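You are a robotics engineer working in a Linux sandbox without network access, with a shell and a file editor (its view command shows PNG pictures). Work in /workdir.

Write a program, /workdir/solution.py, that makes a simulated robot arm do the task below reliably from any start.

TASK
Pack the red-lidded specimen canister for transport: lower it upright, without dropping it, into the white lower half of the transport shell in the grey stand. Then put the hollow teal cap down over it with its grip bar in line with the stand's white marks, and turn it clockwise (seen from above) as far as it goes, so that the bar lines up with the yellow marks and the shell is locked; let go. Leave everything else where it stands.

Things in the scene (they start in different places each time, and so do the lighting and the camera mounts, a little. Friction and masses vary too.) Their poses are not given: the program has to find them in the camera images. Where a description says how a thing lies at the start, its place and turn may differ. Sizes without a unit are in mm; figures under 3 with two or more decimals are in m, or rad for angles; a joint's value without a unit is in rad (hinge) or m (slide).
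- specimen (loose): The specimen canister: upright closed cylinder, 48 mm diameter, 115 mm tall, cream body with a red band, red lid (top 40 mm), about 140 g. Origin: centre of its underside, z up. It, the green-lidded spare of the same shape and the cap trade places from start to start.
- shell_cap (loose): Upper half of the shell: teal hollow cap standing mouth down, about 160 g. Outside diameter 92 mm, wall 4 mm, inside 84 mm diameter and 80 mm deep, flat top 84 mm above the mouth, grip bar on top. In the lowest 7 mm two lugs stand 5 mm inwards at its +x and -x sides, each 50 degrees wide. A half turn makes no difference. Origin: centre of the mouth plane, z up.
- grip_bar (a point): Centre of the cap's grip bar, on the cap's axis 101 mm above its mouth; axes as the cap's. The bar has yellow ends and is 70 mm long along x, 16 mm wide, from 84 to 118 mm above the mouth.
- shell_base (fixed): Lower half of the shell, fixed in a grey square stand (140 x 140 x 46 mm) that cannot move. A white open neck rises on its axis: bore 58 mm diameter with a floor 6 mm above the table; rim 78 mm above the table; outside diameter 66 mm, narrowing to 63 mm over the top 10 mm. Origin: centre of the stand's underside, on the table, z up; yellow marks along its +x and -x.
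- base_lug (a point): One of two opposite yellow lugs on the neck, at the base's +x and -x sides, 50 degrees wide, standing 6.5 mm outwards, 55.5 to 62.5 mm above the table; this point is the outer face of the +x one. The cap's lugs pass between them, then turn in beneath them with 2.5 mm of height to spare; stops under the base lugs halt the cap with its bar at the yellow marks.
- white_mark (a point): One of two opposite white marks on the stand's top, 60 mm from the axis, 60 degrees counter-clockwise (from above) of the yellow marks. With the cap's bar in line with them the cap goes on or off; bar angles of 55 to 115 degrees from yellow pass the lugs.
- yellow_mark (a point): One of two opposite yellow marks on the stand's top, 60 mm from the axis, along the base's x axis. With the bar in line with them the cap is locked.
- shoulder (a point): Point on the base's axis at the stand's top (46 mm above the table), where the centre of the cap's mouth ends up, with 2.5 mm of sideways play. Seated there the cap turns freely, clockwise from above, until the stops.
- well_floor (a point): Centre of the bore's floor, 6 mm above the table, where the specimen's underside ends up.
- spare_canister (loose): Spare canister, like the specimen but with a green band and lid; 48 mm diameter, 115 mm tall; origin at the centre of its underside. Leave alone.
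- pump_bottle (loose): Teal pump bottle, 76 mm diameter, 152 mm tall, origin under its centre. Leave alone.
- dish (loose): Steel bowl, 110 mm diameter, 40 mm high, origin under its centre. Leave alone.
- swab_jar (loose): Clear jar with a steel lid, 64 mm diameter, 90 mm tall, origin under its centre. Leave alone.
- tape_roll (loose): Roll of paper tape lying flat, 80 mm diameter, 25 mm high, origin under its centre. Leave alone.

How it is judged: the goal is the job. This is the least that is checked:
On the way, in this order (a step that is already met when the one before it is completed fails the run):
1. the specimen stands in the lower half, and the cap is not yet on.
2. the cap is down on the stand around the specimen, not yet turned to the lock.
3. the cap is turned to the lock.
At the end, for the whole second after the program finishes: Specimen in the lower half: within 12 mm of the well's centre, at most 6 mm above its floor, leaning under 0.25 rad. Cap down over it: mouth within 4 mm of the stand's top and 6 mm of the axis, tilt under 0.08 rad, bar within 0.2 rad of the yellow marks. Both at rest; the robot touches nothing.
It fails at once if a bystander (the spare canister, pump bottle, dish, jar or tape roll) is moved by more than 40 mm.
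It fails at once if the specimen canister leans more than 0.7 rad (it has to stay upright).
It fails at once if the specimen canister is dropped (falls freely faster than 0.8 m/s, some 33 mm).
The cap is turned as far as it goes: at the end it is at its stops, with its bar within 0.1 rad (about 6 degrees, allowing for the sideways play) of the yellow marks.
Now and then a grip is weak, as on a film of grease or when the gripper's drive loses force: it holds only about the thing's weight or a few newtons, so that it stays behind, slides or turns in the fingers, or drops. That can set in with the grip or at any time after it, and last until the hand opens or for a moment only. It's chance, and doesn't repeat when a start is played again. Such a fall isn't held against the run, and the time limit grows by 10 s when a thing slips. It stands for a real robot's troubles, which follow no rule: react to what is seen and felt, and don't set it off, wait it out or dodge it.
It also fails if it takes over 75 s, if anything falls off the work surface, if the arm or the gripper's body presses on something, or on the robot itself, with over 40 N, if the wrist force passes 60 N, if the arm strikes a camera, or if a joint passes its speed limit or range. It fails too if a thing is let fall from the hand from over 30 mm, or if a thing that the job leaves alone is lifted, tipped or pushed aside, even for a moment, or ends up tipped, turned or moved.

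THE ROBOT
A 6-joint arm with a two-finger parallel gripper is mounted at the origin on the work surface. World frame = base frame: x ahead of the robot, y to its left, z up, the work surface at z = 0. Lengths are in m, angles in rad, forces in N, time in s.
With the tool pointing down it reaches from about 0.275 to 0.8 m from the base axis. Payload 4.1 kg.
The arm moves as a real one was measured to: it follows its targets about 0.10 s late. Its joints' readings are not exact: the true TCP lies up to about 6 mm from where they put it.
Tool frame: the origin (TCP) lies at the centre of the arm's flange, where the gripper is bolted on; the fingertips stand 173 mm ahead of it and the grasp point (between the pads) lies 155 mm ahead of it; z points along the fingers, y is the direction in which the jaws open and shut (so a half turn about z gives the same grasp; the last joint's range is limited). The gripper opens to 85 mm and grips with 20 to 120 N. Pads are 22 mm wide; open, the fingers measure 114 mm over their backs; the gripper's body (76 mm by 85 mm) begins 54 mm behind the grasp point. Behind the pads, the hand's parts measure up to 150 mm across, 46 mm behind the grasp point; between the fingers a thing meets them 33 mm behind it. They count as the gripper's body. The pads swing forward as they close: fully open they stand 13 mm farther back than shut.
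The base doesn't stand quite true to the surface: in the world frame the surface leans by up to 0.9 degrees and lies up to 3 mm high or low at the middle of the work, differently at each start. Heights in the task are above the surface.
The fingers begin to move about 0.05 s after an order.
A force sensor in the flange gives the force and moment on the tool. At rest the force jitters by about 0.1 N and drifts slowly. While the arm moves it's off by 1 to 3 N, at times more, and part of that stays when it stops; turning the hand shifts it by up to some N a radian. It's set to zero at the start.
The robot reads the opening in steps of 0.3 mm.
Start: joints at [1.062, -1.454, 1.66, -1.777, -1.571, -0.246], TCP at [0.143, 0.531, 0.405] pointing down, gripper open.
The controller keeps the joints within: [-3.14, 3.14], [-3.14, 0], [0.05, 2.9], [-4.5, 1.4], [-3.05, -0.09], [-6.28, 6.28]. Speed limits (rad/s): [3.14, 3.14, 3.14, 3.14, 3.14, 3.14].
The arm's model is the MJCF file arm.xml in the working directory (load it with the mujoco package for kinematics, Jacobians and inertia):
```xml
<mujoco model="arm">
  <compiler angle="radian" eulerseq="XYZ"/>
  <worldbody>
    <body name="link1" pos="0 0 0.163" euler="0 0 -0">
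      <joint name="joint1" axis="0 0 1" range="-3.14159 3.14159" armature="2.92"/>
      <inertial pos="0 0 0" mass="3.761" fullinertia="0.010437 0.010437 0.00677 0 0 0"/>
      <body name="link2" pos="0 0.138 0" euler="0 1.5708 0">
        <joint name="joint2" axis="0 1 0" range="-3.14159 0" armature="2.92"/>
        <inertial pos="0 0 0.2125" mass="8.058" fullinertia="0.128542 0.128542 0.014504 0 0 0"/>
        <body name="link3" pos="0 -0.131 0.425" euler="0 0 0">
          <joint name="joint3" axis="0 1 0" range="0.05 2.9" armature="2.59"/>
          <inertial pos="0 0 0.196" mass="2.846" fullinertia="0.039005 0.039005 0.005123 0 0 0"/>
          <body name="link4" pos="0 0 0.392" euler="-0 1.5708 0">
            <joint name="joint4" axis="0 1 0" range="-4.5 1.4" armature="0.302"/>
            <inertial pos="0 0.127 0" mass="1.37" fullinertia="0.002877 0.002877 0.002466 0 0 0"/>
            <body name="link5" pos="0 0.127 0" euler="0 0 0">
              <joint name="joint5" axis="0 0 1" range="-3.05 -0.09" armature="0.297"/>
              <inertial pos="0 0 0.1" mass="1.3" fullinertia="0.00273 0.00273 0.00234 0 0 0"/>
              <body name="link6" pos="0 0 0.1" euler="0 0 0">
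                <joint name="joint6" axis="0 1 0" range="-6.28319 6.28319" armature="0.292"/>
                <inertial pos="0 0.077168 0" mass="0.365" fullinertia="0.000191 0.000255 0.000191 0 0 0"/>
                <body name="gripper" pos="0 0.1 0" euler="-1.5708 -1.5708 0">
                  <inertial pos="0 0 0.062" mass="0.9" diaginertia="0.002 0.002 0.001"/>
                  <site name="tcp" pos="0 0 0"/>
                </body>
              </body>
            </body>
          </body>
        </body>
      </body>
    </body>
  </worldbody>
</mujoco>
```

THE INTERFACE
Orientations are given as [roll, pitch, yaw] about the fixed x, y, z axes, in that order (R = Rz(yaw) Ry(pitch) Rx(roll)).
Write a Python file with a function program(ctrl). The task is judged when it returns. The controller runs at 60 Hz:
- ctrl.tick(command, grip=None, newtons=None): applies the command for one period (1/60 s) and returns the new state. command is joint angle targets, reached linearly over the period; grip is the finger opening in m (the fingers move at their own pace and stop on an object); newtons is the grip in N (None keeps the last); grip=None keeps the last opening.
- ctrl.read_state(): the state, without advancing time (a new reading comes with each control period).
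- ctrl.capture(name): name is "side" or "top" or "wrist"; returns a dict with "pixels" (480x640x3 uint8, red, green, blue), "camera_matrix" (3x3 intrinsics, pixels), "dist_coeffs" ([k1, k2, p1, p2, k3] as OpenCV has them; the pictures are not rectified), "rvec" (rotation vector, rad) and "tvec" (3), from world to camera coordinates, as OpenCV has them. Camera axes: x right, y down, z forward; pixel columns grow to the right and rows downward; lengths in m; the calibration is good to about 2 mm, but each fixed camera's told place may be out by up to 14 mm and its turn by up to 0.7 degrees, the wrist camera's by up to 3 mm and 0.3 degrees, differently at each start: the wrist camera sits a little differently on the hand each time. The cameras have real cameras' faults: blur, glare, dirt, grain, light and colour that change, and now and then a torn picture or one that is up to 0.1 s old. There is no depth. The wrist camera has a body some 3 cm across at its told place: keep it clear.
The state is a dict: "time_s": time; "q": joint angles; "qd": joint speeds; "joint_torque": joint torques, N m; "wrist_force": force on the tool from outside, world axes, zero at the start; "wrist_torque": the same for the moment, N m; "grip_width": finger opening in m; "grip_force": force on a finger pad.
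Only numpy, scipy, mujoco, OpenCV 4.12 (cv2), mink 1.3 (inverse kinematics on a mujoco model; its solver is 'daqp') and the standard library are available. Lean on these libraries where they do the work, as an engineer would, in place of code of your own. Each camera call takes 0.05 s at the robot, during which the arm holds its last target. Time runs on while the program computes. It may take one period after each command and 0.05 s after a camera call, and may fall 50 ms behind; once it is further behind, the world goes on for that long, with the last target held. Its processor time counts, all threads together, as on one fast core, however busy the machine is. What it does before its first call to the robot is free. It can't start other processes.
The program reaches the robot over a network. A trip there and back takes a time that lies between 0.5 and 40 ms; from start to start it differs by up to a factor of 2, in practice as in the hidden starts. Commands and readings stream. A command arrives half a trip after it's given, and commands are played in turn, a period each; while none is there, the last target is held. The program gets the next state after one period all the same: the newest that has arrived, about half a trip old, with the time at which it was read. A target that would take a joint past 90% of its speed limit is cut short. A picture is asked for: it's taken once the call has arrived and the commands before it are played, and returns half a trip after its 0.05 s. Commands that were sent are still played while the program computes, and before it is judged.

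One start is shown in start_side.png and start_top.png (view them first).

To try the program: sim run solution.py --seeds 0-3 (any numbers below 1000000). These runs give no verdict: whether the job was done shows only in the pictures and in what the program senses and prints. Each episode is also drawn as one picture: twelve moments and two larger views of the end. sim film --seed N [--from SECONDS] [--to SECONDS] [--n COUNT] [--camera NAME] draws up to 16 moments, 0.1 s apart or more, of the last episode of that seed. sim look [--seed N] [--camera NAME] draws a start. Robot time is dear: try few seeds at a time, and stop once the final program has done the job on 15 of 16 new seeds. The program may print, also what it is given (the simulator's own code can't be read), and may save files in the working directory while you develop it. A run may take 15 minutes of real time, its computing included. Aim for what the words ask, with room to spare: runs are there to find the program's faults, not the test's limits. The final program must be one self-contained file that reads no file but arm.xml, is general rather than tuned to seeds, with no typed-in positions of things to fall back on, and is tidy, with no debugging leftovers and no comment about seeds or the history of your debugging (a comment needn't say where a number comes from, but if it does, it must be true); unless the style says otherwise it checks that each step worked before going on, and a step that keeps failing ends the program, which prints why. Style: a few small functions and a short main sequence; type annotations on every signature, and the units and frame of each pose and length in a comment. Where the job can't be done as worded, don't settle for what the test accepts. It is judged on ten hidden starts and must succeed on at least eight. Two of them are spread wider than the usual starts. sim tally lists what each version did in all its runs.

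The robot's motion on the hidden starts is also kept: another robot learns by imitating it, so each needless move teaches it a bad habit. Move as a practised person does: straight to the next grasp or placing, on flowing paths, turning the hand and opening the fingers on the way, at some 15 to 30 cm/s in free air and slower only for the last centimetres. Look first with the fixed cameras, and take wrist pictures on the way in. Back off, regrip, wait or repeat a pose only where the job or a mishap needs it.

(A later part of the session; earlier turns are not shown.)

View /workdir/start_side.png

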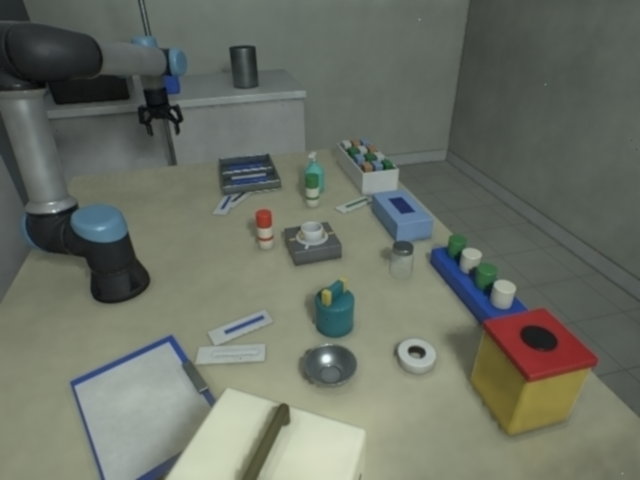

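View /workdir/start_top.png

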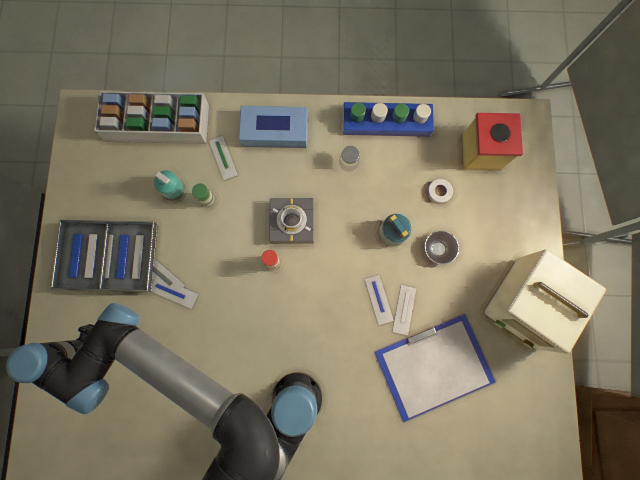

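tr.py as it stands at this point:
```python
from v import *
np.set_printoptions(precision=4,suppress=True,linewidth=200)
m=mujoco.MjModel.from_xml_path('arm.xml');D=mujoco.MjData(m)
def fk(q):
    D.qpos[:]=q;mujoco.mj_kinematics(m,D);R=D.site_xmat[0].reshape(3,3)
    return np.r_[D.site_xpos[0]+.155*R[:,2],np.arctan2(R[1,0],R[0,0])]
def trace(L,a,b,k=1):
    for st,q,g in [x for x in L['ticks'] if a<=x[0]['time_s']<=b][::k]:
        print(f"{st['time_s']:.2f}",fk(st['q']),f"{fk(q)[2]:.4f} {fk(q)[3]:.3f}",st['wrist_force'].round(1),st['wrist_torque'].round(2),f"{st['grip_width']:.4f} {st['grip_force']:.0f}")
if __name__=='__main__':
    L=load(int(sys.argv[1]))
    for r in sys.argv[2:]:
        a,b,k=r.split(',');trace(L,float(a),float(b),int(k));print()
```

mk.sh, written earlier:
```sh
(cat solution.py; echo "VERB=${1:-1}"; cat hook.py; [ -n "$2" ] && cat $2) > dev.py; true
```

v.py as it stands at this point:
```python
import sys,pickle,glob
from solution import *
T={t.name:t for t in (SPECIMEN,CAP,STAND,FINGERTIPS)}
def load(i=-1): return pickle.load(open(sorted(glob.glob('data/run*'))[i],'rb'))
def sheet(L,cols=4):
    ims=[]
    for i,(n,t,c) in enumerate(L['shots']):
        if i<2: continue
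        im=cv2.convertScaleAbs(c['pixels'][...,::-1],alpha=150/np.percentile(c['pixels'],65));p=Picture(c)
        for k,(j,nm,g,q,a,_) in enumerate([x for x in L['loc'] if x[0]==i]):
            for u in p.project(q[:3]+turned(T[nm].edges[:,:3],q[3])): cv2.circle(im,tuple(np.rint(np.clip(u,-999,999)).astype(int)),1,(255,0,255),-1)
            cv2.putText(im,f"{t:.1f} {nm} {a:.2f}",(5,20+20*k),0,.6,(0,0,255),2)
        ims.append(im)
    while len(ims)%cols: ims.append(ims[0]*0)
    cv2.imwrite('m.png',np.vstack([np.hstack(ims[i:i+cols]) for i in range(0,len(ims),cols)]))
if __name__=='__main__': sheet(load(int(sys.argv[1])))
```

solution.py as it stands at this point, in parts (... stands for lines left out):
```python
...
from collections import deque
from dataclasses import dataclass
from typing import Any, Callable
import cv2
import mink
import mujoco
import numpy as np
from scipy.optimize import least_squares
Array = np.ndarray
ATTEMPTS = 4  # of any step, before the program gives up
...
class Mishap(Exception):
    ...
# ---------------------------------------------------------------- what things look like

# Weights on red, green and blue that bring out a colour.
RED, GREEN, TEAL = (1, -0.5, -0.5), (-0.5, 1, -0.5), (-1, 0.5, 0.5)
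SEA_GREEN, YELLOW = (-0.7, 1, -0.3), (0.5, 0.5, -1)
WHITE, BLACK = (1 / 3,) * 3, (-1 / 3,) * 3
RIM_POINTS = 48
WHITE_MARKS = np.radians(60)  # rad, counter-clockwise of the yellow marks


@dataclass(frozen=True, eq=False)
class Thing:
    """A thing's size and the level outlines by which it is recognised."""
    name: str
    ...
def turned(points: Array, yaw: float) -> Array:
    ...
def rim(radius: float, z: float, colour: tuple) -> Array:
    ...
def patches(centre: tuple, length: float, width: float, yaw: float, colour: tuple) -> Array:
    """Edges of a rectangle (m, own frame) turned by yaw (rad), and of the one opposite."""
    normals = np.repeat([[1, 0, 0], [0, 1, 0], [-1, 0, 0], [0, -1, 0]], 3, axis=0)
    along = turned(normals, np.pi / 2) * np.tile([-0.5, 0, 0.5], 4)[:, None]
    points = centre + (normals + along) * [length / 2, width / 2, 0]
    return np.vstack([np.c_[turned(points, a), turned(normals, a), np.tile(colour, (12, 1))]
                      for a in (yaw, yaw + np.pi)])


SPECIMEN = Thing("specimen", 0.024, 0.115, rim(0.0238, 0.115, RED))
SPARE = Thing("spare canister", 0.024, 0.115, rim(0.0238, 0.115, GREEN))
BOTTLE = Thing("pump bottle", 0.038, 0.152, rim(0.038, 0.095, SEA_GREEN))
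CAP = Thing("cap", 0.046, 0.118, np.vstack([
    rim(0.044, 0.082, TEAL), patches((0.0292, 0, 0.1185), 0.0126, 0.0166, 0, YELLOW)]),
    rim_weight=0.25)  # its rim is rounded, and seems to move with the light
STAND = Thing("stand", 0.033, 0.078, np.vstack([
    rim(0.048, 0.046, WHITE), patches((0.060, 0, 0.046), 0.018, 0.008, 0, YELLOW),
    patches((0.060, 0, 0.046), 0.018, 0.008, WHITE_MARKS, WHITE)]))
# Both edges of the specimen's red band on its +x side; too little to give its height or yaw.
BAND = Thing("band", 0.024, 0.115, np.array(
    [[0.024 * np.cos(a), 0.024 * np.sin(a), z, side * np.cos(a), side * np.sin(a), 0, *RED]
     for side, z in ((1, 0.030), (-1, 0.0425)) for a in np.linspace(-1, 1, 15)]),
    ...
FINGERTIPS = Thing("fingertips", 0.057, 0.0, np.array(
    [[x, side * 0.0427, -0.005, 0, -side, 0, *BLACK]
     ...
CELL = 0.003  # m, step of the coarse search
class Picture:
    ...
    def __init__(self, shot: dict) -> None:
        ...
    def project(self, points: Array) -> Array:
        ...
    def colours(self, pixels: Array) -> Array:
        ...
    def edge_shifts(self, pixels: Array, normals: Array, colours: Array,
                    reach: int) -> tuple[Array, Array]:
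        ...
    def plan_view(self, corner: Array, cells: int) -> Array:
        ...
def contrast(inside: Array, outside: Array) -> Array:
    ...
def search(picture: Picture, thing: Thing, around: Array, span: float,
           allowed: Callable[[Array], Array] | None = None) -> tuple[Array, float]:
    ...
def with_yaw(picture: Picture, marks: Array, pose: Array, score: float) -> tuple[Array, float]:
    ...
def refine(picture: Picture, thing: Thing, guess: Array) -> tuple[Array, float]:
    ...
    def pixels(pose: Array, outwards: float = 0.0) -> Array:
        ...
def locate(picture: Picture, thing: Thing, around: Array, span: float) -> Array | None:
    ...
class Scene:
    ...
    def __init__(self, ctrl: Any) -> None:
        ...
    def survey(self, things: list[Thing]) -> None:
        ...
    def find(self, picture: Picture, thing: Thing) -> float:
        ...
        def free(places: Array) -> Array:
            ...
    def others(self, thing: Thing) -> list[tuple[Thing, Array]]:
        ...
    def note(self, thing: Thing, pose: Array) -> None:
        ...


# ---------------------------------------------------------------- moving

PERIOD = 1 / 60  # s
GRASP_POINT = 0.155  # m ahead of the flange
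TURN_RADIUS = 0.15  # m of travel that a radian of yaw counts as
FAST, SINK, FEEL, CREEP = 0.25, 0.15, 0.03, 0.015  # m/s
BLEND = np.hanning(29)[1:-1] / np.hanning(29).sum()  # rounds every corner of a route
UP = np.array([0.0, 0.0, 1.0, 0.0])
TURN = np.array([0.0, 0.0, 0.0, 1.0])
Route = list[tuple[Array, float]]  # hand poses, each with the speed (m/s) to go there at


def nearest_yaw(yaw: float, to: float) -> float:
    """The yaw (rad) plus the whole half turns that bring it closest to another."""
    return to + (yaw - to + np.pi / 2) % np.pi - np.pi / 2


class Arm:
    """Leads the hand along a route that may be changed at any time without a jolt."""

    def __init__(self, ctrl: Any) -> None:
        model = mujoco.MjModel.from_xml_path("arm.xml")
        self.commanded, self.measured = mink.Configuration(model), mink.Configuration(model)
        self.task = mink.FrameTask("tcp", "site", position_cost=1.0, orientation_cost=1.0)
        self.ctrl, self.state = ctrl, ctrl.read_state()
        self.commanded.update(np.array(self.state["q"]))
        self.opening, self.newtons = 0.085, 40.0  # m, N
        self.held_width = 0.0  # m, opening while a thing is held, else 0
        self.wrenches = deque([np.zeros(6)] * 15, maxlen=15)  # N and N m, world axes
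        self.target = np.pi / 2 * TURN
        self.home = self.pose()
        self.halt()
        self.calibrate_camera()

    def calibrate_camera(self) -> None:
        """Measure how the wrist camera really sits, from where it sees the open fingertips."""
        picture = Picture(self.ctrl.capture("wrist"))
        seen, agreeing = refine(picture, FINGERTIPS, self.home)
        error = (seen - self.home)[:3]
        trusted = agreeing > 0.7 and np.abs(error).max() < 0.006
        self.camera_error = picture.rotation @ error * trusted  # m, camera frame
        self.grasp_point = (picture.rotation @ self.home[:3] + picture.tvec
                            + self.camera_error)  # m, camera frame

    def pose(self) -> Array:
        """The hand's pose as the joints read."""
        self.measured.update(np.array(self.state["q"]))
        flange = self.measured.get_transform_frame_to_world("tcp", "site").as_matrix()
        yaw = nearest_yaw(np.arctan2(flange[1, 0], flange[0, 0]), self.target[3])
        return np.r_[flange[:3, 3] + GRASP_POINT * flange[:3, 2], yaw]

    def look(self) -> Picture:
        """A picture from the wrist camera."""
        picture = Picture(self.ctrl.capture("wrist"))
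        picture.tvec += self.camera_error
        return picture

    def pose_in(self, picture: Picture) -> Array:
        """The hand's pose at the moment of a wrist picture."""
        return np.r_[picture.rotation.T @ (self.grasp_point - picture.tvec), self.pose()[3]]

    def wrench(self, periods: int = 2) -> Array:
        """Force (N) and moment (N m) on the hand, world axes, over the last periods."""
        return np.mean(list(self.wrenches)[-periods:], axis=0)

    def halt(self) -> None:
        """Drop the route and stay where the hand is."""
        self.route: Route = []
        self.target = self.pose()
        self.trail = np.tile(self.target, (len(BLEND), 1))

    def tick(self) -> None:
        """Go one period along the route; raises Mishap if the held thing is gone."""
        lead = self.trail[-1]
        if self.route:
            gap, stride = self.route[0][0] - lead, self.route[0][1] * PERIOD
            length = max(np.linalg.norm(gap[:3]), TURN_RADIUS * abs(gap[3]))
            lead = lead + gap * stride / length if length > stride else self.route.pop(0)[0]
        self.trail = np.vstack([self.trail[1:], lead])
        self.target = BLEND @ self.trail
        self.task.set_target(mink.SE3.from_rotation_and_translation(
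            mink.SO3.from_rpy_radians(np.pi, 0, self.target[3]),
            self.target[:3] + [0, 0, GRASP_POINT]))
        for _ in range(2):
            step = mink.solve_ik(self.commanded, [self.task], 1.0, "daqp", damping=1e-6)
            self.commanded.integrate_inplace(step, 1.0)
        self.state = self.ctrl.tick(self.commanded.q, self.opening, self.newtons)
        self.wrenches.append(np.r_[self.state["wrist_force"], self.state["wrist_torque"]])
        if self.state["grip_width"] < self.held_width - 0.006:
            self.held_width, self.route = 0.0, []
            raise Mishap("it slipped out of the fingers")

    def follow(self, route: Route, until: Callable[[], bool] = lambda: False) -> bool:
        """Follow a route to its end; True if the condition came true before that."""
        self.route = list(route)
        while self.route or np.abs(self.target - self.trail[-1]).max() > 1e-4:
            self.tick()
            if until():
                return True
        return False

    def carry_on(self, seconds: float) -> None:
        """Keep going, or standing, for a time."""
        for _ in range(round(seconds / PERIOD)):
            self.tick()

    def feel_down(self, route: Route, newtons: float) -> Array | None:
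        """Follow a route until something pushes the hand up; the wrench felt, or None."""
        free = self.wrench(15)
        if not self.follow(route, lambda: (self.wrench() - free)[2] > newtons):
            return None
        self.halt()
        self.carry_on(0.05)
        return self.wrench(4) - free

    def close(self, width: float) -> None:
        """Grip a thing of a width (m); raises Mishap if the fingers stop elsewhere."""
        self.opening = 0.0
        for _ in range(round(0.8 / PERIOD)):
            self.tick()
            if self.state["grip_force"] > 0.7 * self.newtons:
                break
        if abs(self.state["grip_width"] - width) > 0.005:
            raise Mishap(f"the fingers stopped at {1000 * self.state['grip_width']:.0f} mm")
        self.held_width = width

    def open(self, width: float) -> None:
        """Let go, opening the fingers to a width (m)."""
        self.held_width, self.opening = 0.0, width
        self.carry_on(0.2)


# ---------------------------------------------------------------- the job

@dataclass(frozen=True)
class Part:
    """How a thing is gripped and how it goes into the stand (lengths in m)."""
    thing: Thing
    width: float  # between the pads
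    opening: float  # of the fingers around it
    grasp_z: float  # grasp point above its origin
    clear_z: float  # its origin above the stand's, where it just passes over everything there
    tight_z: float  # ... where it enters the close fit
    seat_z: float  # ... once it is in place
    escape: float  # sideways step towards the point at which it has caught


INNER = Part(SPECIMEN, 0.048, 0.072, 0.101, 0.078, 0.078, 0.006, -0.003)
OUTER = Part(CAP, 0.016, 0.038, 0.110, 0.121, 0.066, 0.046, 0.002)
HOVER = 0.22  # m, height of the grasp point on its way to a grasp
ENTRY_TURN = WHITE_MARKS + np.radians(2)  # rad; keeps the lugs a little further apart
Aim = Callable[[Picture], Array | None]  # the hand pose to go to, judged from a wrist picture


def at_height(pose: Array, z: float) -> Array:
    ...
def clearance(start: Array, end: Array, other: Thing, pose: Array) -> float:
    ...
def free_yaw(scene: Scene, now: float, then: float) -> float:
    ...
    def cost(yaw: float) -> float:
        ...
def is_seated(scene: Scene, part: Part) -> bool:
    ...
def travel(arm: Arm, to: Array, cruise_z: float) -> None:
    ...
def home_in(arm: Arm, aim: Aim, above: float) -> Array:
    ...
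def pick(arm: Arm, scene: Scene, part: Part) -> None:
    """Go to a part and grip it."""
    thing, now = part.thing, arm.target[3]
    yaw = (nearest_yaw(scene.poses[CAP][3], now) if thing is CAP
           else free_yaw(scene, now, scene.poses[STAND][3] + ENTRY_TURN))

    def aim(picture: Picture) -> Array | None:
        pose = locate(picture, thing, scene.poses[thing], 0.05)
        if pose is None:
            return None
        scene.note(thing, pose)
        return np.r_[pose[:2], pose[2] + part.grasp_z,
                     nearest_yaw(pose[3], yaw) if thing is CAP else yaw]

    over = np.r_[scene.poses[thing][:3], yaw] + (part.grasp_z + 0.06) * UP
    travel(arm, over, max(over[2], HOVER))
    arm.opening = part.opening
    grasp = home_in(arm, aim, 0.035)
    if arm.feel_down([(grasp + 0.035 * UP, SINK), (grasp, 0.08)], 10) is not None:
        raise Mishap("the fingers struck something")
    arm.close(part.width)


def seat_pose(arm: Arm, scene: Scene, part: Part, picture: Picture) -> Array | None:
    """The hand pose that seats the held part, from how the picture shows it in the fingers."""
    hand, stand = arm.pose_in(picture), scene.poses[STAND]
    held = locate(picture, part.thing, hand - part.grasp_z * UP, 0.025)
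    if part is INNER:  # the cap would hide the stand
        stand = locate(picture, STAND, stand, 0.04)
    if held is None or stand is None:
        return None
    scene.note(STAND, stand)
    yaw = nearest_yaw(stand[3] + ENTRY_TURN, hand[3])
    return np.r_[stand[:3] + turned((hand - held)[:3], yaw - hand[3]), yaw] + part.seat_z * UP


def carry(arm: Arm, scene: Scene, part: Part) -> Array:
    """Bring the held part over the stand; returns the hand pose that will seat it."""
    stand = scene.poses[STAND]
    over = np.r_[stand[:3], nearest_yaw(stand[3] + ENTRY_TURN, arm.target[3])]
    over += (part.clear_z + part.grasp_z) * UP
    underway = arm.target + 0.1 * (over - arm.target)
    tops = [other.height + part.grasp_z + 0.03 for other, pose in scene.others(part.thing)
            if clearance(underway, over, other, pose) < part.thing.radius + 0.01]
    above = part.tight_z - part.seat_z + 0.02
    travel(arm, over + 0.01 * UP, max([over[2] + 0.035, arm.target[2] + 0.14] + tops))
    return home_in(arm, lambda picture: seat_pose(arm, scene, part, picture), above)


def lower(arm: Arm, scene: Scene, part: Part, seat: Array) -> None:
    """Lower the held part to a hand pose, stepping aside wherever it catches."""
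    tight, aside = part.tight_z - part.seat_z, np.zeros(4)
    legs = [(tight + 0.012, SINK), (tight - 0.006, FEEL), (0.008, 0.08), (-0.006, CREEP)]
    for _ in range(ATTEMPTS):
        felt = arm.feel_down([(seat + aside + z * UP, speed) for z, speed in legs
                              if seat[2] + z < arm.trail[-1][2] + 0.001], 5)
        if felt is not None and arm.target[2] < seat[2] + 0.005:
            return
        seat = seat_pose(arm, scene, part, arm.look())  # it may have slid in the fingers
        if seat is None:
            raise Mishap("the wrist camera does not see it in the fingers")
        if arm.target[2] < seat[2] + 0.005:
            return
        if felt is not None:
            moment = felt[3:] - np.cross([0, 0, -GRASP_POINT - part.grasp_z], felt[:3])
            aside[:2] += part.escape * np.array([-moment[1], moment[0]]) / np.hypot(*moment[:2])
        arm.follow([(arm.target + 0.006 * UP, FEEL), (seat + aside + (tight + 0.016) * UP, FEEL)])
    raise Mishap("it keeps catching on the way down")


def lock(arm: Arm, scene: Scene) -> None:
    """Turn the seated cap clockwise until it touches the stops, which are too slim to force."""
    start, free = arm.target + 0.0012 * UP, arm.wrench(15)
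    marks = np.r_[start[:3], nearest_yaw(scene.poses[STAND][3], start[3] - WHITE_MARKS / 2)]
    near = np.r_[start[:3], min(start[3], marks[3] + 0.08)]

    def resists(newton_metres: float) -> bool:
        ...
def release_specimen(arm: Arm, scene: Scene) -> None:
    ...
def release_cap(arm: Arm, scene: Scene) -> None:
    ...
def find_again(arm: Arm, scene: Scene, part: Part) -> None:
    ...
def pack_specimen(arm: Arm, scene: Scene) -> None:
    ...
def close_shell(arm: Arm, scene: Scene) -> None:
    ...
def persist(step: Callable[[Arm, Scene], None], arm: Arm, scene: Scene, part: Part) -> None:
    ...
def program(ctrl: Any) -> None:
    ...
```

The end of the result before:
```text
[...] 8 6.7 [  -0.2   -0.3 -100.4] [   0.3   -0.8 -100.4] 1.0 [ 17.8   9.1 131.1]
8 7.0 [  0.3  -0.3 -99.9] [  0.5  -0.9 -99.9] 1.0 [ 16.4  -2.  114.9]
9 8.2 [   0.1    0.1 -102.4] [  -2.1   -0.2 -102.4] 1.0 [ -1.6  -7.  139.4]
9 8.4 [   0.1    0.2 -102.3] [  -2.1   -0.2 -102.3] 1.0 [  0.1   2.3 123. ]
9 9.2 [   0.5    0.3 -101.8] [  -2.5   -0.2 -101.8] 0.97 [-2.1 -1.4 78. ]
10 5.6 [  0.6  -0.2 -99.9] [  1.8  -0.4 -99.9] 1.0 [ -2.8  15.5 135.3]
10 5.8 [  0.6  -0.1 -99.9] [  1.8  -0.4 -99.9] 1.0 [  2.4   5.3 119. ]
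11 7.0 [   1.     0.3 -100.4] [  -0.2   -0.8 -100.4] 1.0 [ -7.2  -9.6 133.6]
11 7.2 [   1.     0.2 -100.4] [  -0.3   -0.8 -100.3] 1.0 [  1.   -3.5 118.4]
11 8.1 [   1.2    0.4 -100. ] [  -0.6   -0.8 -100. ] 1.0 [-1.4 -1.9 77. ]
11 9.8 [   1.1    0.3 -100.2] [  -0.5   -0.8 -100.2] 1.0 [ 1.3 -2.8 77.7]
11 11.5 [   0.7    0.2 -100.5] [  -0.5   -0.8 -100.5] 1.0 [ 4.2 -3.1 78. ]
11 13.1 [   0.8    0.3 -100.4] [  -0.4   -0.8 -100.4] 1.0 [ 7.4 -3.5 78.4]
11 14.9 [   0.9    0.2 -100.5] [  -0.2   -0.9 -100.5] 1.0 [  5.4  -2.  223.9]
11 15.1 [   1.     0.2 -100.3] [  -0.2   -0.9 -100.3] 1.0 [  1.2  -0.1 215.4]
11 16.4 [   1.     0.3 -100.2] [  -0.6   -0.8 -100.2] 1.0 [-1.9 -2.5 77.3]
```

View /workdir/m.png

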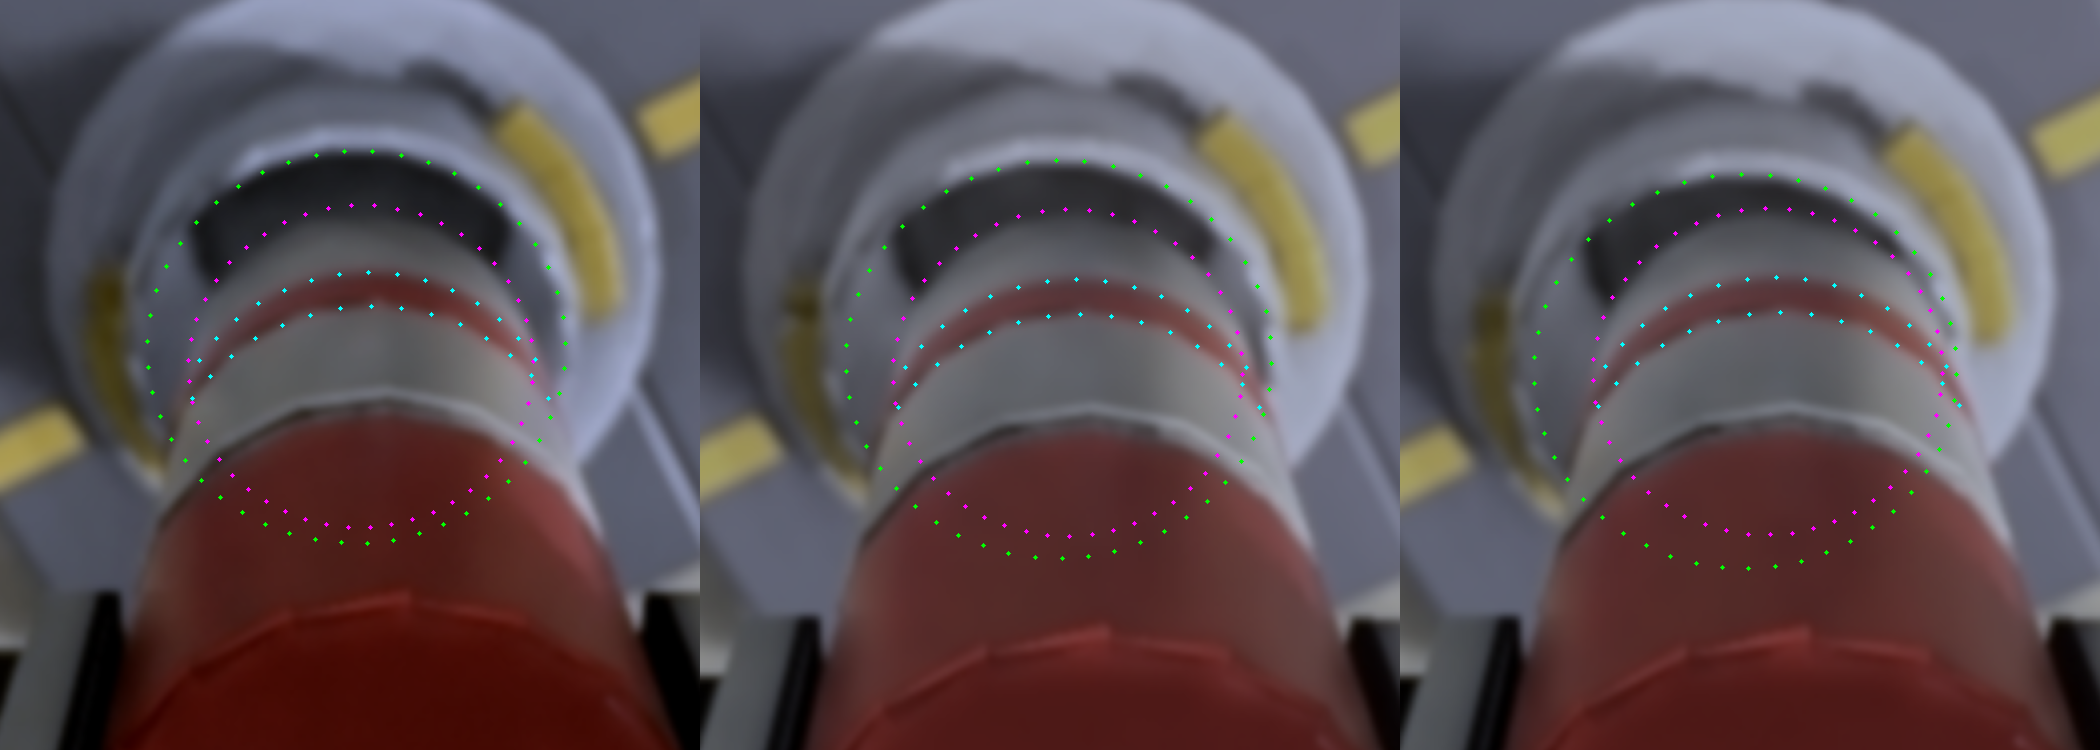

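```bash
cd /workdir; python - <<'E'
s=open('solution.py').read()
a=s.index('    def feel_down(');b=s.index('    def close(')
s=s[:a]+'''    def feel_down(self, route: Route, newtons: float) -> bool:
        """Follow a route until something pushes the hand up; True if something did."""
        free = self.wrench(15)
        touched = self.follow(route, lambda: (self.wrench() - free)[2] > newtons)
        if touched:
            self.halt()
        return touched

'''+s[b:]
s=s.replace("(grasp, 0.08)], 10) is not None:","(grasp, STEADY)], 10):")
s=s.replace("FAST, SINK, FEEL, CREEP = 0.25, 0.15, 0.03, 0.015","FAST, SINK, STEADY, FEEL, CREEP = 0.25, 0.15, 0.08, 0.03, 0.015")
s=s.replace("    escape: float  # sideways step towards the point at which it has caught\n","").replace("0.006, -0.003)","0.006)").replace("0.046, 0.002)","0.046)")
a=s.index('def seat_pose(');b=s.index('def carry(')
s=s[:a]+'''def underside(picture: Picture, by_lid: Array) -> Array:
    """Pose of the held specimen, corrected for its lean by where its band is seen."""
    by_band, agreeing = refine(picture, BAND, by_lid)
    if agreeing < 0.7:
        return by_lid
    return by_lid + (by_band - by_lid) * SPECIMEN.height / (SPECIMEN.height - BAND_HEIGHT)


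def seat_pose(arm: Arm, scene: Scene, part: Part, picture: Picture) -> Array | None:
    """The hand pose that seats the held part, from how the picture shows it in the fingers."""
    hand, stand = arm.pose_in(picture), scene.poses[STAND]
    held = locate(picture, part.thing, hand - part.grasp_z * UP, 0.025)
    if held is not None and part is INNER:  # the cap would hide the stand
        held = underside(picture, np.r_[held[:3], hand[3]])
        stand = locate(picture, STAND, stand, 0.04)
    if held is None or stand is None:
        return None
    scene.note(STAND, stand)
    yaw = nearest_yaw(stand[3] + ENTRY_TURN, hand[3])
    return np.r_[stand[:3] + turned((hand - held)[:3], yaw - hand[3]), yaw] + part.seat_z * UP


'''+s[b:]
s=s.replace("for side, z in ((1, 0.030), (-1, 0.0425)) for a in np.linspace(-1, 1, 15)]),","for side, z in ((1, BAND_HEIGHT - 0.006), (-1, BAND_HEIGHT + 0.006))\n     for a in np.linspace(-1, 1, 15)]),")
s=s.replace("WHITE_MARKS = np","BAND_HEIGHT = 0.036  # m, middle of the specimen's band above its underside\nWHITE_MARKS = np")
a=s.index('def lower(');b=s.index('def lock(')
s=s[:a]+'''def lower(arm: Arm, scene: Scene, part: Part, seat: Array) -> None:
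    """Lower the held part to a hand pose; if it catches, look again and try a little aside."""
    tight = part.tight_z - part.seat_z
    legs = [(tight + 0.012, SINK), (tight - 0.006, FEEL), (0.008, STEADY), (-0.006, CREEP)]
    for attempt, side in enumerate([(0, 0), (1, 0), (-1, 0), (0, 1), (0, -1)]):
        aside = np.r_[turned(0.0025 * np.r_[side, 0], scene.poses[STAND][3]), 0]
        if attempt:
            arm.follow([(arm.target + 0.006 * UP, FEEL),
                        (seat + aside + (tight + 0.016) * UP, STEADY)])
        touched = arm.feel_down([(seat + aside + z * UP, speed) for z, speed in legs
                                 if seat[2] + z < arm.trail[-1][2] + 0.001], 5)
        if not touched or arm.target[2] > seat[2] + 0.005:  # it may have slid in the fingers
            seat = seat_pose(arm, scene, part, arm.look())
        if seat is None:
            raise Mishap("the wrist camera does not see it in the fingers")
        if arm.target[2] < seat[2] + 0.005:
            return
        print(f"{part.thing.name}: it caught on the way down")
    raise Mishap("it keeps catching")


'''+s[b:]
open('solution.py','w').write(s)
E
sed -i 's/FINGERTIPS)}/FINGERTIPS,BAND)}/' v.py
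cat >> hook.py <<'E'
_p2=program
def program(ctrl):
    _p2(ctrl)
    loc=_L['loc'];st=[x[3] for x in loc if x[1]=='stand']
    if st:
        st=st[-1];sp=[x[3] for x in loc if x[1]=='specimen'][-1];cp=[x[3] for x in loc if x[1]=='cap']
        print('spec-stand mm',(1000*(sp-st)[:3]).round(1),'cap-stand',(1000*(cp[-1]-st)[:3]).round(1) if cp else '', 'bar',round(nearest_yaw(cp[-1][3],st[3])-st[3],3) if cp else '','pics',len(_L['shots']),'minagree',{n:round(float(min(x[4] for x in loc if x[1]==n)),2) for n in {x[1] for x in loc}})
E
sh mk.sh 0; sim run dev.py --seeds 21,23,25-30 | grep -v drawn
```

```text
seed 21: ran (22.84 s, 0.06 s of it while the program computed)
  peaks (forces smoothed over 0.04 s; joint_speed as a share of its limit): {'wrist_N': 14.22, 'joint_speed': 0.4}
  printed:
    done: the specimen is packed and the shell is locked
    spec-stand mm [2.6 1.7 5.8] cap-stand [ 1.8  0.5 47.5] bar 0.0 pics 13 minagree {'band': 1.0, 'specimen': 0.83, 'fingertips': 1.0, 'stand': 0.6, 'cap': 0.62}
seed 23: ran (22.8 s, 0.05 s of it while the program computed)
  peaks (forces smoothed over 0.04 s; joint_speed as a share of its limit): {'wrist_N': 8.54, 'joint_speed': 0.32}
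  printed:
    done: the specimen is packed and the shell is locked
    spec-stand mm [0.1 1.2 4.2] cap-stand [-1.   1.4 45.7] bar 0.008 pics 12 minagree {'fingertips': 1.0, 'band': 1.0, 'specimen': 0.83, 'cap': 0.71, 'stand': 0.6}
seed 25: ran (21.95 s, 0.15 s of it while the program computed)
  peaks (forces smoothed over 0.04 s; joint_speed as a share of its limit): {'wrist_N': 10.65, 'joint_speed': 0.32}
  printed:
    done: the specimen is packed and the shell is locked
    spec-stand mm [0.6 0.6 4.3] cap-stand [ 1.   2.4 46. ] bar 0.015 pics 12 minagree {'specimen': 0.98, 'band': 1.0, 'cap': 0.65, 'fingertips': 1.0, 'stand': 0.66}
seed 26: ran (21.77 s, 0.07 s of it while the program computed)
  peaks (forces smoothed over 0.04 s; joint_speed as a share of its limit): {'wrist_N': 12.2, 'joint_speed': 0.54}
  printed:
    done: the specimen is packed and the shell is locked
    spec-stand mm [-0.3 -1.   4. ] cap-stand [-0.4  2.1 46.3] bar 0.011 pics 12 minagree {'specimen': 0.92, 'cap': 0.64, 'stand': 0.62, 'fingertips': 1.0, 'band': 0.97}
seed 27: ran (21.35 s, 0.16 s of it while the program computed)
  peaks (forces smoothed over 0.04 s; joint_speed as a share of its limit): {'wrist_N': 9.98, 'joint_speed': 0.36}
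  printed:
    done: the specimen is packed and the shell is locked
    spec-stand mm [-0.9 -0.6  4. ] cap-stand [-1.1 -1.2 45.9] bar 0.005 pics 12 minagree {'band': 1.0, 'cap': 0.62, 'specimen': 0.92, 'stand': 0.59, 'fingertips': 1.0}
seed 28: ran (21.29 s)
  peaks (forces smoothed over 0.04 s; joint_speed as a share of its limit): {'wrist_N': 16.05, 'joint_speed': 0.32}
  printed:
    done: the specimen is packed and the shell is locked
    spec-stand mm [-0.4 -0.3  4.3] cap-stand [-1.2 -1.  46.2] bar 0.008 pics 12 minagree {'specimen': 0.81, 'fingertips': 1.0, 'band': 1.0, 'cap': 0.51, 'stand': 0.62}
seed 29: ran (21.12 s)
  peaks (forces smoothed over 0.04 s; joint_speed as a share of its limit): {'wrist_N': 10.33, 'joint_speed': 0.43}
  printed:
    done: the specimen is packed and the shell is locked
    spec-stand mm [0.1 1.9 4.2] cap-stand [ 0.6  2.  46.1] bar 0.006 pics 12 minagree {'band': 1.0, 'fingertips': 1.0, 'specimen': 0.88, 'cap': 0.57, 'stand': 0.67}
seed 30: ran (22.93 s, 0.06 s of it while the program computed)
  peaks (forces smoothed over 0.04 s; joint_speed as a share of its limit): {'wrist_N': 9.42, 'joint_speed': 0.32}
  printed:
    cap: it slipped out of the fingers
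    done: the specimen is packed and the shell is locked
    spec-stand mm [-1.6  0.7  3.6] cap-stand [-1.2  1.5 45.1] bar 0.002 pics 15 minagree {'cap': 0.07, 'band': 0.97, 'fingertips': 1.0, 'stand': 0.68, 'specimen': 0.85}
8 run
```

```bash
cd /workdir; cat > sp.py <<'E'
from tr import *
def plot(L):
    t=np.array([x[0]['time_s'] for x in L['ticks']]);P=np.array([fk(x[0]['q']) for x in L['ticks']])
    k=np.r_[True,np.diff(t)>1e-3];t=t[k];P=P[k];P[:,3]=np.unwrap(P[:,3]);V=np.gradient(P,t,axis=0)
    im=np.full((330,1900,3),255,'u1');X=t*1900/max(26,t[-1])
    for y in (0,.1,.2,.3): cv2.line(im,(0,int(320-y*1000)),(1900,int(320-y*1000)),(200,200,200))
    w=np.array([x[0]['grip_width'] for x in L['ticks']])[k]
    for y,c in((np.linalg.norm(V[:,:3],axis=1),(0,0,0)),(P[:,2],(255,0,0)),(abs(V[:,3])*.15,(0,160,0)),(w,(0,0,255))):
        cv2.polylines(im,[np.c_[X,320-y*1000].astype('i4')],False,c,1,cv2.LINE_AA)
    for n,tt,c in L['shots']: cv2.circle(im,(int(tt*1900/max(26,t[-1])),325),3,(255,0,255),-1)
    return im
if __name__=='__main__': cv2.imwrite('m.png',np.vstack([plot(load(int(i))) for i in sys.argv[1:]]))
E
cat > t9.py <<'E'
from sp import *
n=len(glob.glob('data/run*'))
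for i in range(n-8,n):
    L=load(i)
    if len(L['shots'])==15: k=i
L=load(k)
for x in L['loc']: print(round(x[5],2),x[1],x[3],round(x[4],2))
t=[e[1] for e in L['ev'] if e[0]=='pick'][1];trace(L,t-.2,t+1.6,3)
cv2.imwrite('m.png',np.vstack([plot(load(i)) for i in (k,n-5,n-7)]))
E
python t9.py
```

View /workdir/m.png

```text
0 fingertips [0.1414 0.5298 0.2484 1.3114] 1.0
2.27 specimen [ 0.4437  0.1962 -0.0069  0.2044] 1.0
2.47 specimen [ 0.4437  0.1966 -0.006   0.4604] 1.0
5.67 specimen [ 0.5476 -0.0362  0.1309  1.5487] 0.92
5.67 band [ 0.5487 -0.0369  0.1309  1.2584] 0.97
5.67 stand [ 0.5496 -0.0515 -0.0001  0.1473] 0.74
5.88 specimen [ 0.5515 -0.0455  0.1153  1.6115] 0.94
5.88 band [ 0.5525 -0.046   0.1153  1.2559] 1.0
5.88 stand [ 0.5497 -0.0511  0.0005  0.1525] 0.76
8.39 stand [ 0.55   -0.0514  0.0017  0.1571] 0.68
8.39 specimen [ 0.5484 -0.0507  0.0053  0.3779] 0.85
10.21 cap [ 0.521  -0.3025  0.0019  0.4609] 0.96
10.42 cap [ 0.521  -0.3025  0.0025  0.4666] 1.0
12.48 cap [ 0.5207 -0.0346  0.0355 -0.3156] 0.07
12.48 cap [ 0.5212 -0.3021  0.0026  0.465 ] 0.94
12.6 cap [ 0.5206 -0.3024  0.0013  0.4645] 0.92
12.81 cap [ 0.5212 -0.3021  0.0024  0.4641] 0.94
16.18 cap [ 0.5489 -0.0622  0.1539  1.2019] 0.61
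16.38 cap [ 0.5499 -0.052   0.1408  1.2353] 0.64
21.58 cap [ 0.5488 -0.05    0.0468  0.1589] 0.74
11.35 [ 0.521  -0.3024  0.1134  0.4666] 0.1126 0.467 [1.9 0.3 0. ] [-0.02  0.03 -0.06] 0.0381 0
11.40 [ 0.521  -0.3025  0.1128  0.4666] 0.1125 0.467 [1.8 0.5 0.1] [-0.02  0.03 -0.07] 0.0344 0
11.45 [ 0.521  -0.3025  0.1126  0.4666] 0.1125 0.467 [1.9 0.4 0.4] [-0.02  0.04 -0.07] 0.0271 0
11.50 [ 0.521  -0.3025  0.1125  0.4666] 0.1125 0.467 [1.7 0.4 0.4] [-0.01  0.03 -0.07] 0.0197 0
11.55 [ 0.5212 -0.3027  0.1129  0.4666] 0.1125 0.467 [ 1.5 -0.4  3.5] [-0.41 -0.05 -0.08] 0.0155 39
11.60 [ 0.5212 -0.3027  0.1129  0.4666] 0.1127 0.467 [1.7 0.2 3.9] [-0.29 -0.08 -0.07] 0.0155 39
11.65 [ 0.5212 -0.3027  0.113   0.4666] 0.1137 0.467 [ 2.3 -0.   2.1] [-0.34 -0.15 -0.07] 0.0155 39
11.70 [ 0.5211 -0.3026  0.1132  0.4666] 0.1163 0.467 [ 1.5  0.7 -1.6] [-0.01  0.02 -0.07] 0.0152 39
11.75 [ 0.5209 -0.3024  0.1144  0.4666] 0.1212 0.467 [ 2.3  1.  -2.6] [-0.04  0.06 -0.07] 0.0152 39
11.80 [ 0.5208 -0.3023  0.1172  0.4666] 0.1288 0.467 [ 1.2  0.6 -2.7] [-0.03  0.03 -0.07] 0.0158 13
11.85 [ 0.5208 -0.3023  0.1224  0.4666] 0.1387 0.467 [ 1.1  1.  -2.7] [-0.06  0.01 -0.06] 0.0158 8
11.90 [ 0.5208 -0.3023  0.13    0.4665] 0.1502 0.467 [-0.   1.8 -2.8] [-0.11 -0.   -0.07] 0.0158 6
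11.95 [ 0.5209 -0.3024  0.1398  0.4666] 0.1625 0.467 [ 0.4  1.5 -2.7] [ 0.07  0.09 -0.07] 0.0158 3
12.00 [ 0.521  -0.3025  0.1511  0.4666] 0.1750 0.467 [ 0.7  1.1 -0.8] [-0.05  0.02 -0.07] 0.0090 0
12.05 [ 0.5211 -0.3026  0.1631  0.4666] 0.1875 0.467 [ 0.6  0.6 -0.3] [-0.06  0.01 -0.06] 0.0011 0
12.10 [ 0.5212 -0.3026  0.1755  0.4666] 0.1994 0.467 [2.5 1.1 2. ] [-0.03  0.02 -0.07] 0.0071 0
12.15 [ 0.5212 -0.3026  0.1878  0.4666] 0.2099 0.467 [ 1.8  0.5 -0.5] [-0.07  0.01 -0.06] 0.0147 0
12.20 [ 0.5212 -0.3027  0.1993  0.4666] 0.2183 0.467 [3.  0.1 0.9] [-0.04  0.02 -0.08] 0.0220 0
12.25 [ 0.5213 -0.3027  0.2095  0.4666] 0.2241 0.467 [0.3 0.4 1.9] [-0.04  0.02 -0.07] 0.0296 0
12.30 [ 0.5213 -0.3027  0.2176  0.4666] 0.2274 0.467 [0.1 1.  1.6] [-0.06  0.01 -0.07] 0.0367 0
12.35 [ 0.5213 -0.3027  0.2233  0.4666] 0.2288 0.467 [1.  0.3 0.3] [-0.05  0.03 -0.06] 0.0381 0
12.40 [ 0.5212 -0.3026  0.2267  0.4666] 0.2292 0.467 [ 1.1  0.  -0.1] [-0.06  0.01 -0.07] 0.0381 0
12.45 [ 0.5212 -0.3026  0.2284  0.4666] 0.2292 0.467 [1.3 0.8 0. ] [-0.05  0.02 -0.06] 0.0381 0
12.55 [ 0.5211 -0.3025  0.2292  0.4666] 0.2292 0.467 [ 1.6  0.4 -0.5] [-0.05  0.01 -0.07] 0.0381 0
12.60 [ 0.521  -0.3025  0.2292  0.4666] 0.2291 0.467 [ 1.4  0.6 -0.7] [-0.05  0.02 -0.05] 0.0381 0
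12.71 [ 0.521  -0.3025  0.2292  0.4666] 0.2286 0.466 [ 1.5  0.4 -0.8] [-0.05  0.01 -0.05] 0.0381 0
12.76 [ 0.5211 -0.3025  0.229   0.4665] 0.2272 0.466 [ 1.4  0.4 -0.5] [-0.04  0.02 -0.07] 0.0381 0
12.81 [ 0.5211 -0.3025  0.2283  0.4665] 0.2244 0.466 [ 1.7  0.5 -0.3] [-0.05  0.02 -0.05] 0.0381 0
12.91 [ 0.5211 -0.3023  0.2251  0.4662] 0.2200 0.466 [1.6 0.9 0.9] [-0.02  0.05 -0.08] 0.0381 0
12.96 [ 0.5211 -0.3024  0.223   0.4659] 0.2142 0.465 [1.5 0.8 1. ] [-0.04  0.03 -0.07] 0.0381 0
13.01 [ 0.5212 -0.3024  0.219   0.4657] 0.2073 0.465 [2.6 0.8 1.3] [-0.02  0.02 -0.08] 0.0381 0
13.06 [ 0.5212 -0.3023  0.2134  0.4654] 0.2000 0.465 [1.8 1.3 0.8] [-0.02  0.03 -0.08] 0.0381 0
13.11 [ 0.5212 -0.3023  0.2068  0.4651] 0.1925 0.465 [2.3 1.7 1. ] [-0.02  0.04 -0.06] 0.0381 0
```

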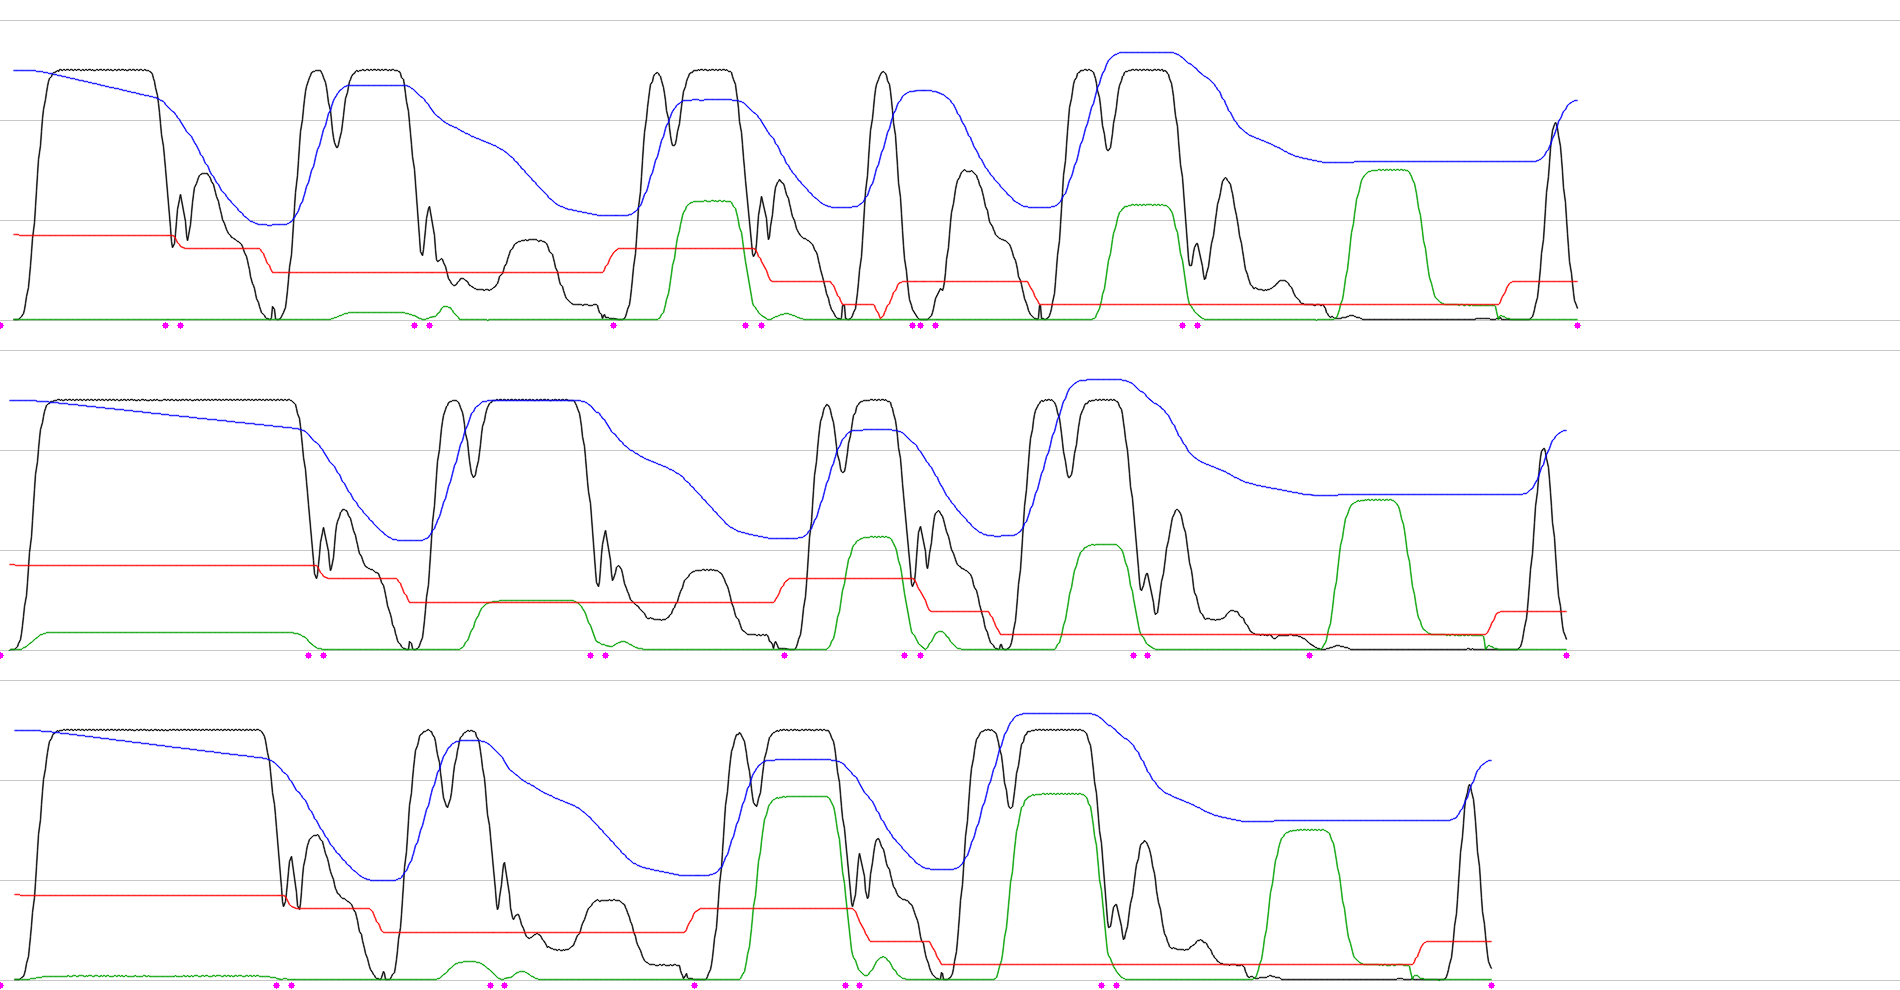

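```bash
cd /workdir; cat > scan.py <<'E'
from tr import *
n=len(glob.glob('data/run*'))
for i in range(int(sys.argv[1]),n):
    L=load(i);T_=L['ticks'];held=False;ev=[]
    for st,q,g in T_:
        if g>0: held=False
        elif st['grip_force']>25: held=True
        elif held: ev.append((round(st['time_s'],2),round(st['grip_force'])))
    lo=[e for e in L['ev'] if e[0]=='lower'];pk=[e for e in L['ev'] if e[0]=='pick']
    lk=[e for e in L['ev'] if e[0]=='lock']
    pz=[round(max(x[0]['wrist_force'][2] for x in T_ if abs(x[0]['time_s']-e[1])<.3),1) for e in lo]
    tz=[round(max(x[0]['wrist_torque'][2] for x in T_ if abs(x[0]['time_s']-e[1])<.2)-np.mean([x[0]['wrist_torque'][2] for x in T_ if .3<x[0]['time_s']-e[1]<.5]),2) for e in lk]
    print(i,len(L['shots']),ev[:1],ev[-1:],pz,tz)
E
python scan.py 0; python - <<'E'
import sys;sys.path.insert(0,'.')
from tr import *
n=len(glob.glob('data/run*'));L=load(n-5)
for x in L['loc'][-4:]: print(round(x[5],2),x[1],x[3],round(x[4],2))
trace(L,16.6,18.4,6)
E
```

```text
0 12 [] [] [] [np.float64(0.77)]
1 16 [(15.03, 22)] [(15.03, 22)] [np.float64(14.4), np.float64(8.2)] [np.float64(1.12)]
2 25 [] [] [np.float64(14.7), np.float64(11.6), np.float64(9.6), np.float64(10.2), np.float64(9.0)] [np.float64(0.61), np.float64(0.52), np.float64(0.39), np.float64(0.34)]
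3 25 [(26.58, 20)] [(27.28, 6)] [np.float64(11.6), np.float64(11.7), np.float64(9.3), np.float64(12.4), np.float64(17.8)] [np.float64(0.83), np.float64(0.6), np.float64(0.13), np.float64(0.52)]
4 12 [] [] [np.float64(14.6), np.float64(10.9)] [np.float64(0.13)]
5 12 [] [] [np.float64(11.8), np.float64(12.0)] [np.float64(0.38)]
6 13 [] [] [np.float64(16.8), np.float64(10.9)] [np.float64(0.31)]
7 13 [] [] [np.float64(11.7), np.float64(11.6)] [np.float64(0.38)]
8 13 [] [] [np.float64(17.2), np.float64(13.0)] [np.float64(0.26)]
9 13 [] [] [np.float64(18.8), np.float64(13.9)] [np.float64(0.35)]
10 12 [] [] [np.float64(14.9), np.float64(11.5)] [np.float64(0.43)]
11 19 [] [] [np.float64(-1.7), np.float64(11.2), np.float64(9.4)] [np.float64(0.38)]
12 12 [] [] [np.float64(11.1), np.float64(5.1)] [np.float64(0.34)]
13 12 [] [] [np.float64(16.4), np.float64(12.2)] [np.float64(0.41)]
14 12 [(5.64, 19)] [(5.69, 13)] [np.float64(14.5), np.float64(11.8)] [np.float64(0.39)]
15 13 [(15.09, 25)] [(20.28, 22)] [np.float64(18.0), np.float64(3.1)] [np.float64(0.31)]
16 12 [] [] [np.float64(13.8), np.float64(8.9)] [np.float64(0.38)]
17 12 [] [] [np.float64(21.4), np.float64(12.9)] [np.float64(0.38)]
18 12 [] [] [np.float64(13.8), np.float64(10.0)] [np.float64(0.4)]
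19 15 [(11.78, 20)] [(12.0, 0)] [np.float64(14.0), np.float64(11.5)] [np.float64(0.41)]
15.51 cap [0.4783 0.0148 0.1552 0.2981] 0.72
15.71 cap [0.4775 0.0049 0.1417 0.3291] 0.76
17.92 cap [0.4785 0.0051 0.0524 0.3344] 0.62
21.43 cap [ 0.4795  0.0052  0.0517 -0.7473] 0.71
16.60 [0.4778 0.0049 0.1832 0.3344] 0.1804 0.334 [ 0.4 -1.8 -1.2] [0.01 0.03 0.06] 0.0155 22
16.70 [0.4778 0.0049 0.1801 0.3344] 0.1771 0.334 [ 0.5 -2.2 -1.2] [0.02 0.04 0.06] 0.0155 22
16.80 [0.4778 0.0049 0.1768 0.3344] 0.1732 0.334 [-0.3 -1.8 -0.7] [0.01 0.04 0.06] 0.0155 22
16.90 [0.4778 0.0049 0.173  0.3344] 0.1694 0.334 [ 0.2 -1.9 -1.6] [0.02 0.01 0.05] 0.0155 22
17.00 [0.4778 0.0049 0.1693 0.3344] 0.1667 0.334 [ 0.9 -1.1 -1.4] [0.   0.03 0.04] 0.0155 22
17.10 [0.4777 0.0049 0.1667 0.3344] 0.1651 0.334 [ 0.7 -1.3 -1.4] [0.02 0.04 0.05] 0.0155 22
17.20 [0.4777 0.0049 0.165  0.3344] 0.1636 0.334 [ 0.2 -1.5 -0.8] [0.01 0.03 0.05] 0.0155 22
17.30 [0.4778 0.0049 0.1634 0.3344] 0.1621 0.334 [ 0.5 -1.4 -1.5] [0.01 0.03 0.05] 0.0155 22
17.40 [0.4778 0.0049 0.1619 0.3344] 0.1606 0.334 [ 0.2 -1.7 -0.8] [0.04 0.04 0.06] 0.0155 22
17.50 [0.478  0.0049 0.1607 0.3345] 0.1591 0.334 [ 0.7 -0.4  2.7] [0.19 0.06 0.05] 0.0155 22
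17.60 [0.4779 0.0049 0.1592 0.3345] 0.1576 0.334 [-0.1 -0.9  2.8] [0.17 0.07 0.05] 0.0158 22
17.70 [0.4779 0.0049 0.1577 0.3345] 0.1561 0.334 [ 0.4 -0.8  2.5] [0.16 0.08 0.05] 0.0158 22
17.80 [0.4779 0.0049 0.1563 0.3345] 0.1550 0.334 [-0.  -0.6  3.1] [0.16 0.08 0.05] 0.0158 22
17.90 [0.4779 0.0049 0.1552 0.3345] 0.1545 0.334 [-0.1 -0.9  2.6] [0.14 0.06 0.06] 0.0158 22
18.05 [0.4779 0.0049 0.1546 0.3345] 0.1544 0.334 [ 0.2 -0.8  2.8] [0.16 0.07 0.05] 0.0158 22
18.15 [0.4779 0.0049 0.1546 0.3322] 0.1548 0.320 [ 0.4 -1.9  1.2] [-0.01 -0.08  0.07] 0.0158 22
18.25 [0.4778 0.0049 0.1548 0.3136] 0.1553 0.270 [-0.1 -1.8 -0.8] [0.03 0.03 0.06] 0.0158 22
18.35 [0.4778 0.0049 0.1552 0.2615] 0.1556 0.184 [-0.1 -1.9 -1.8] [0.02 0.03 0.06] 0.0158 22
```

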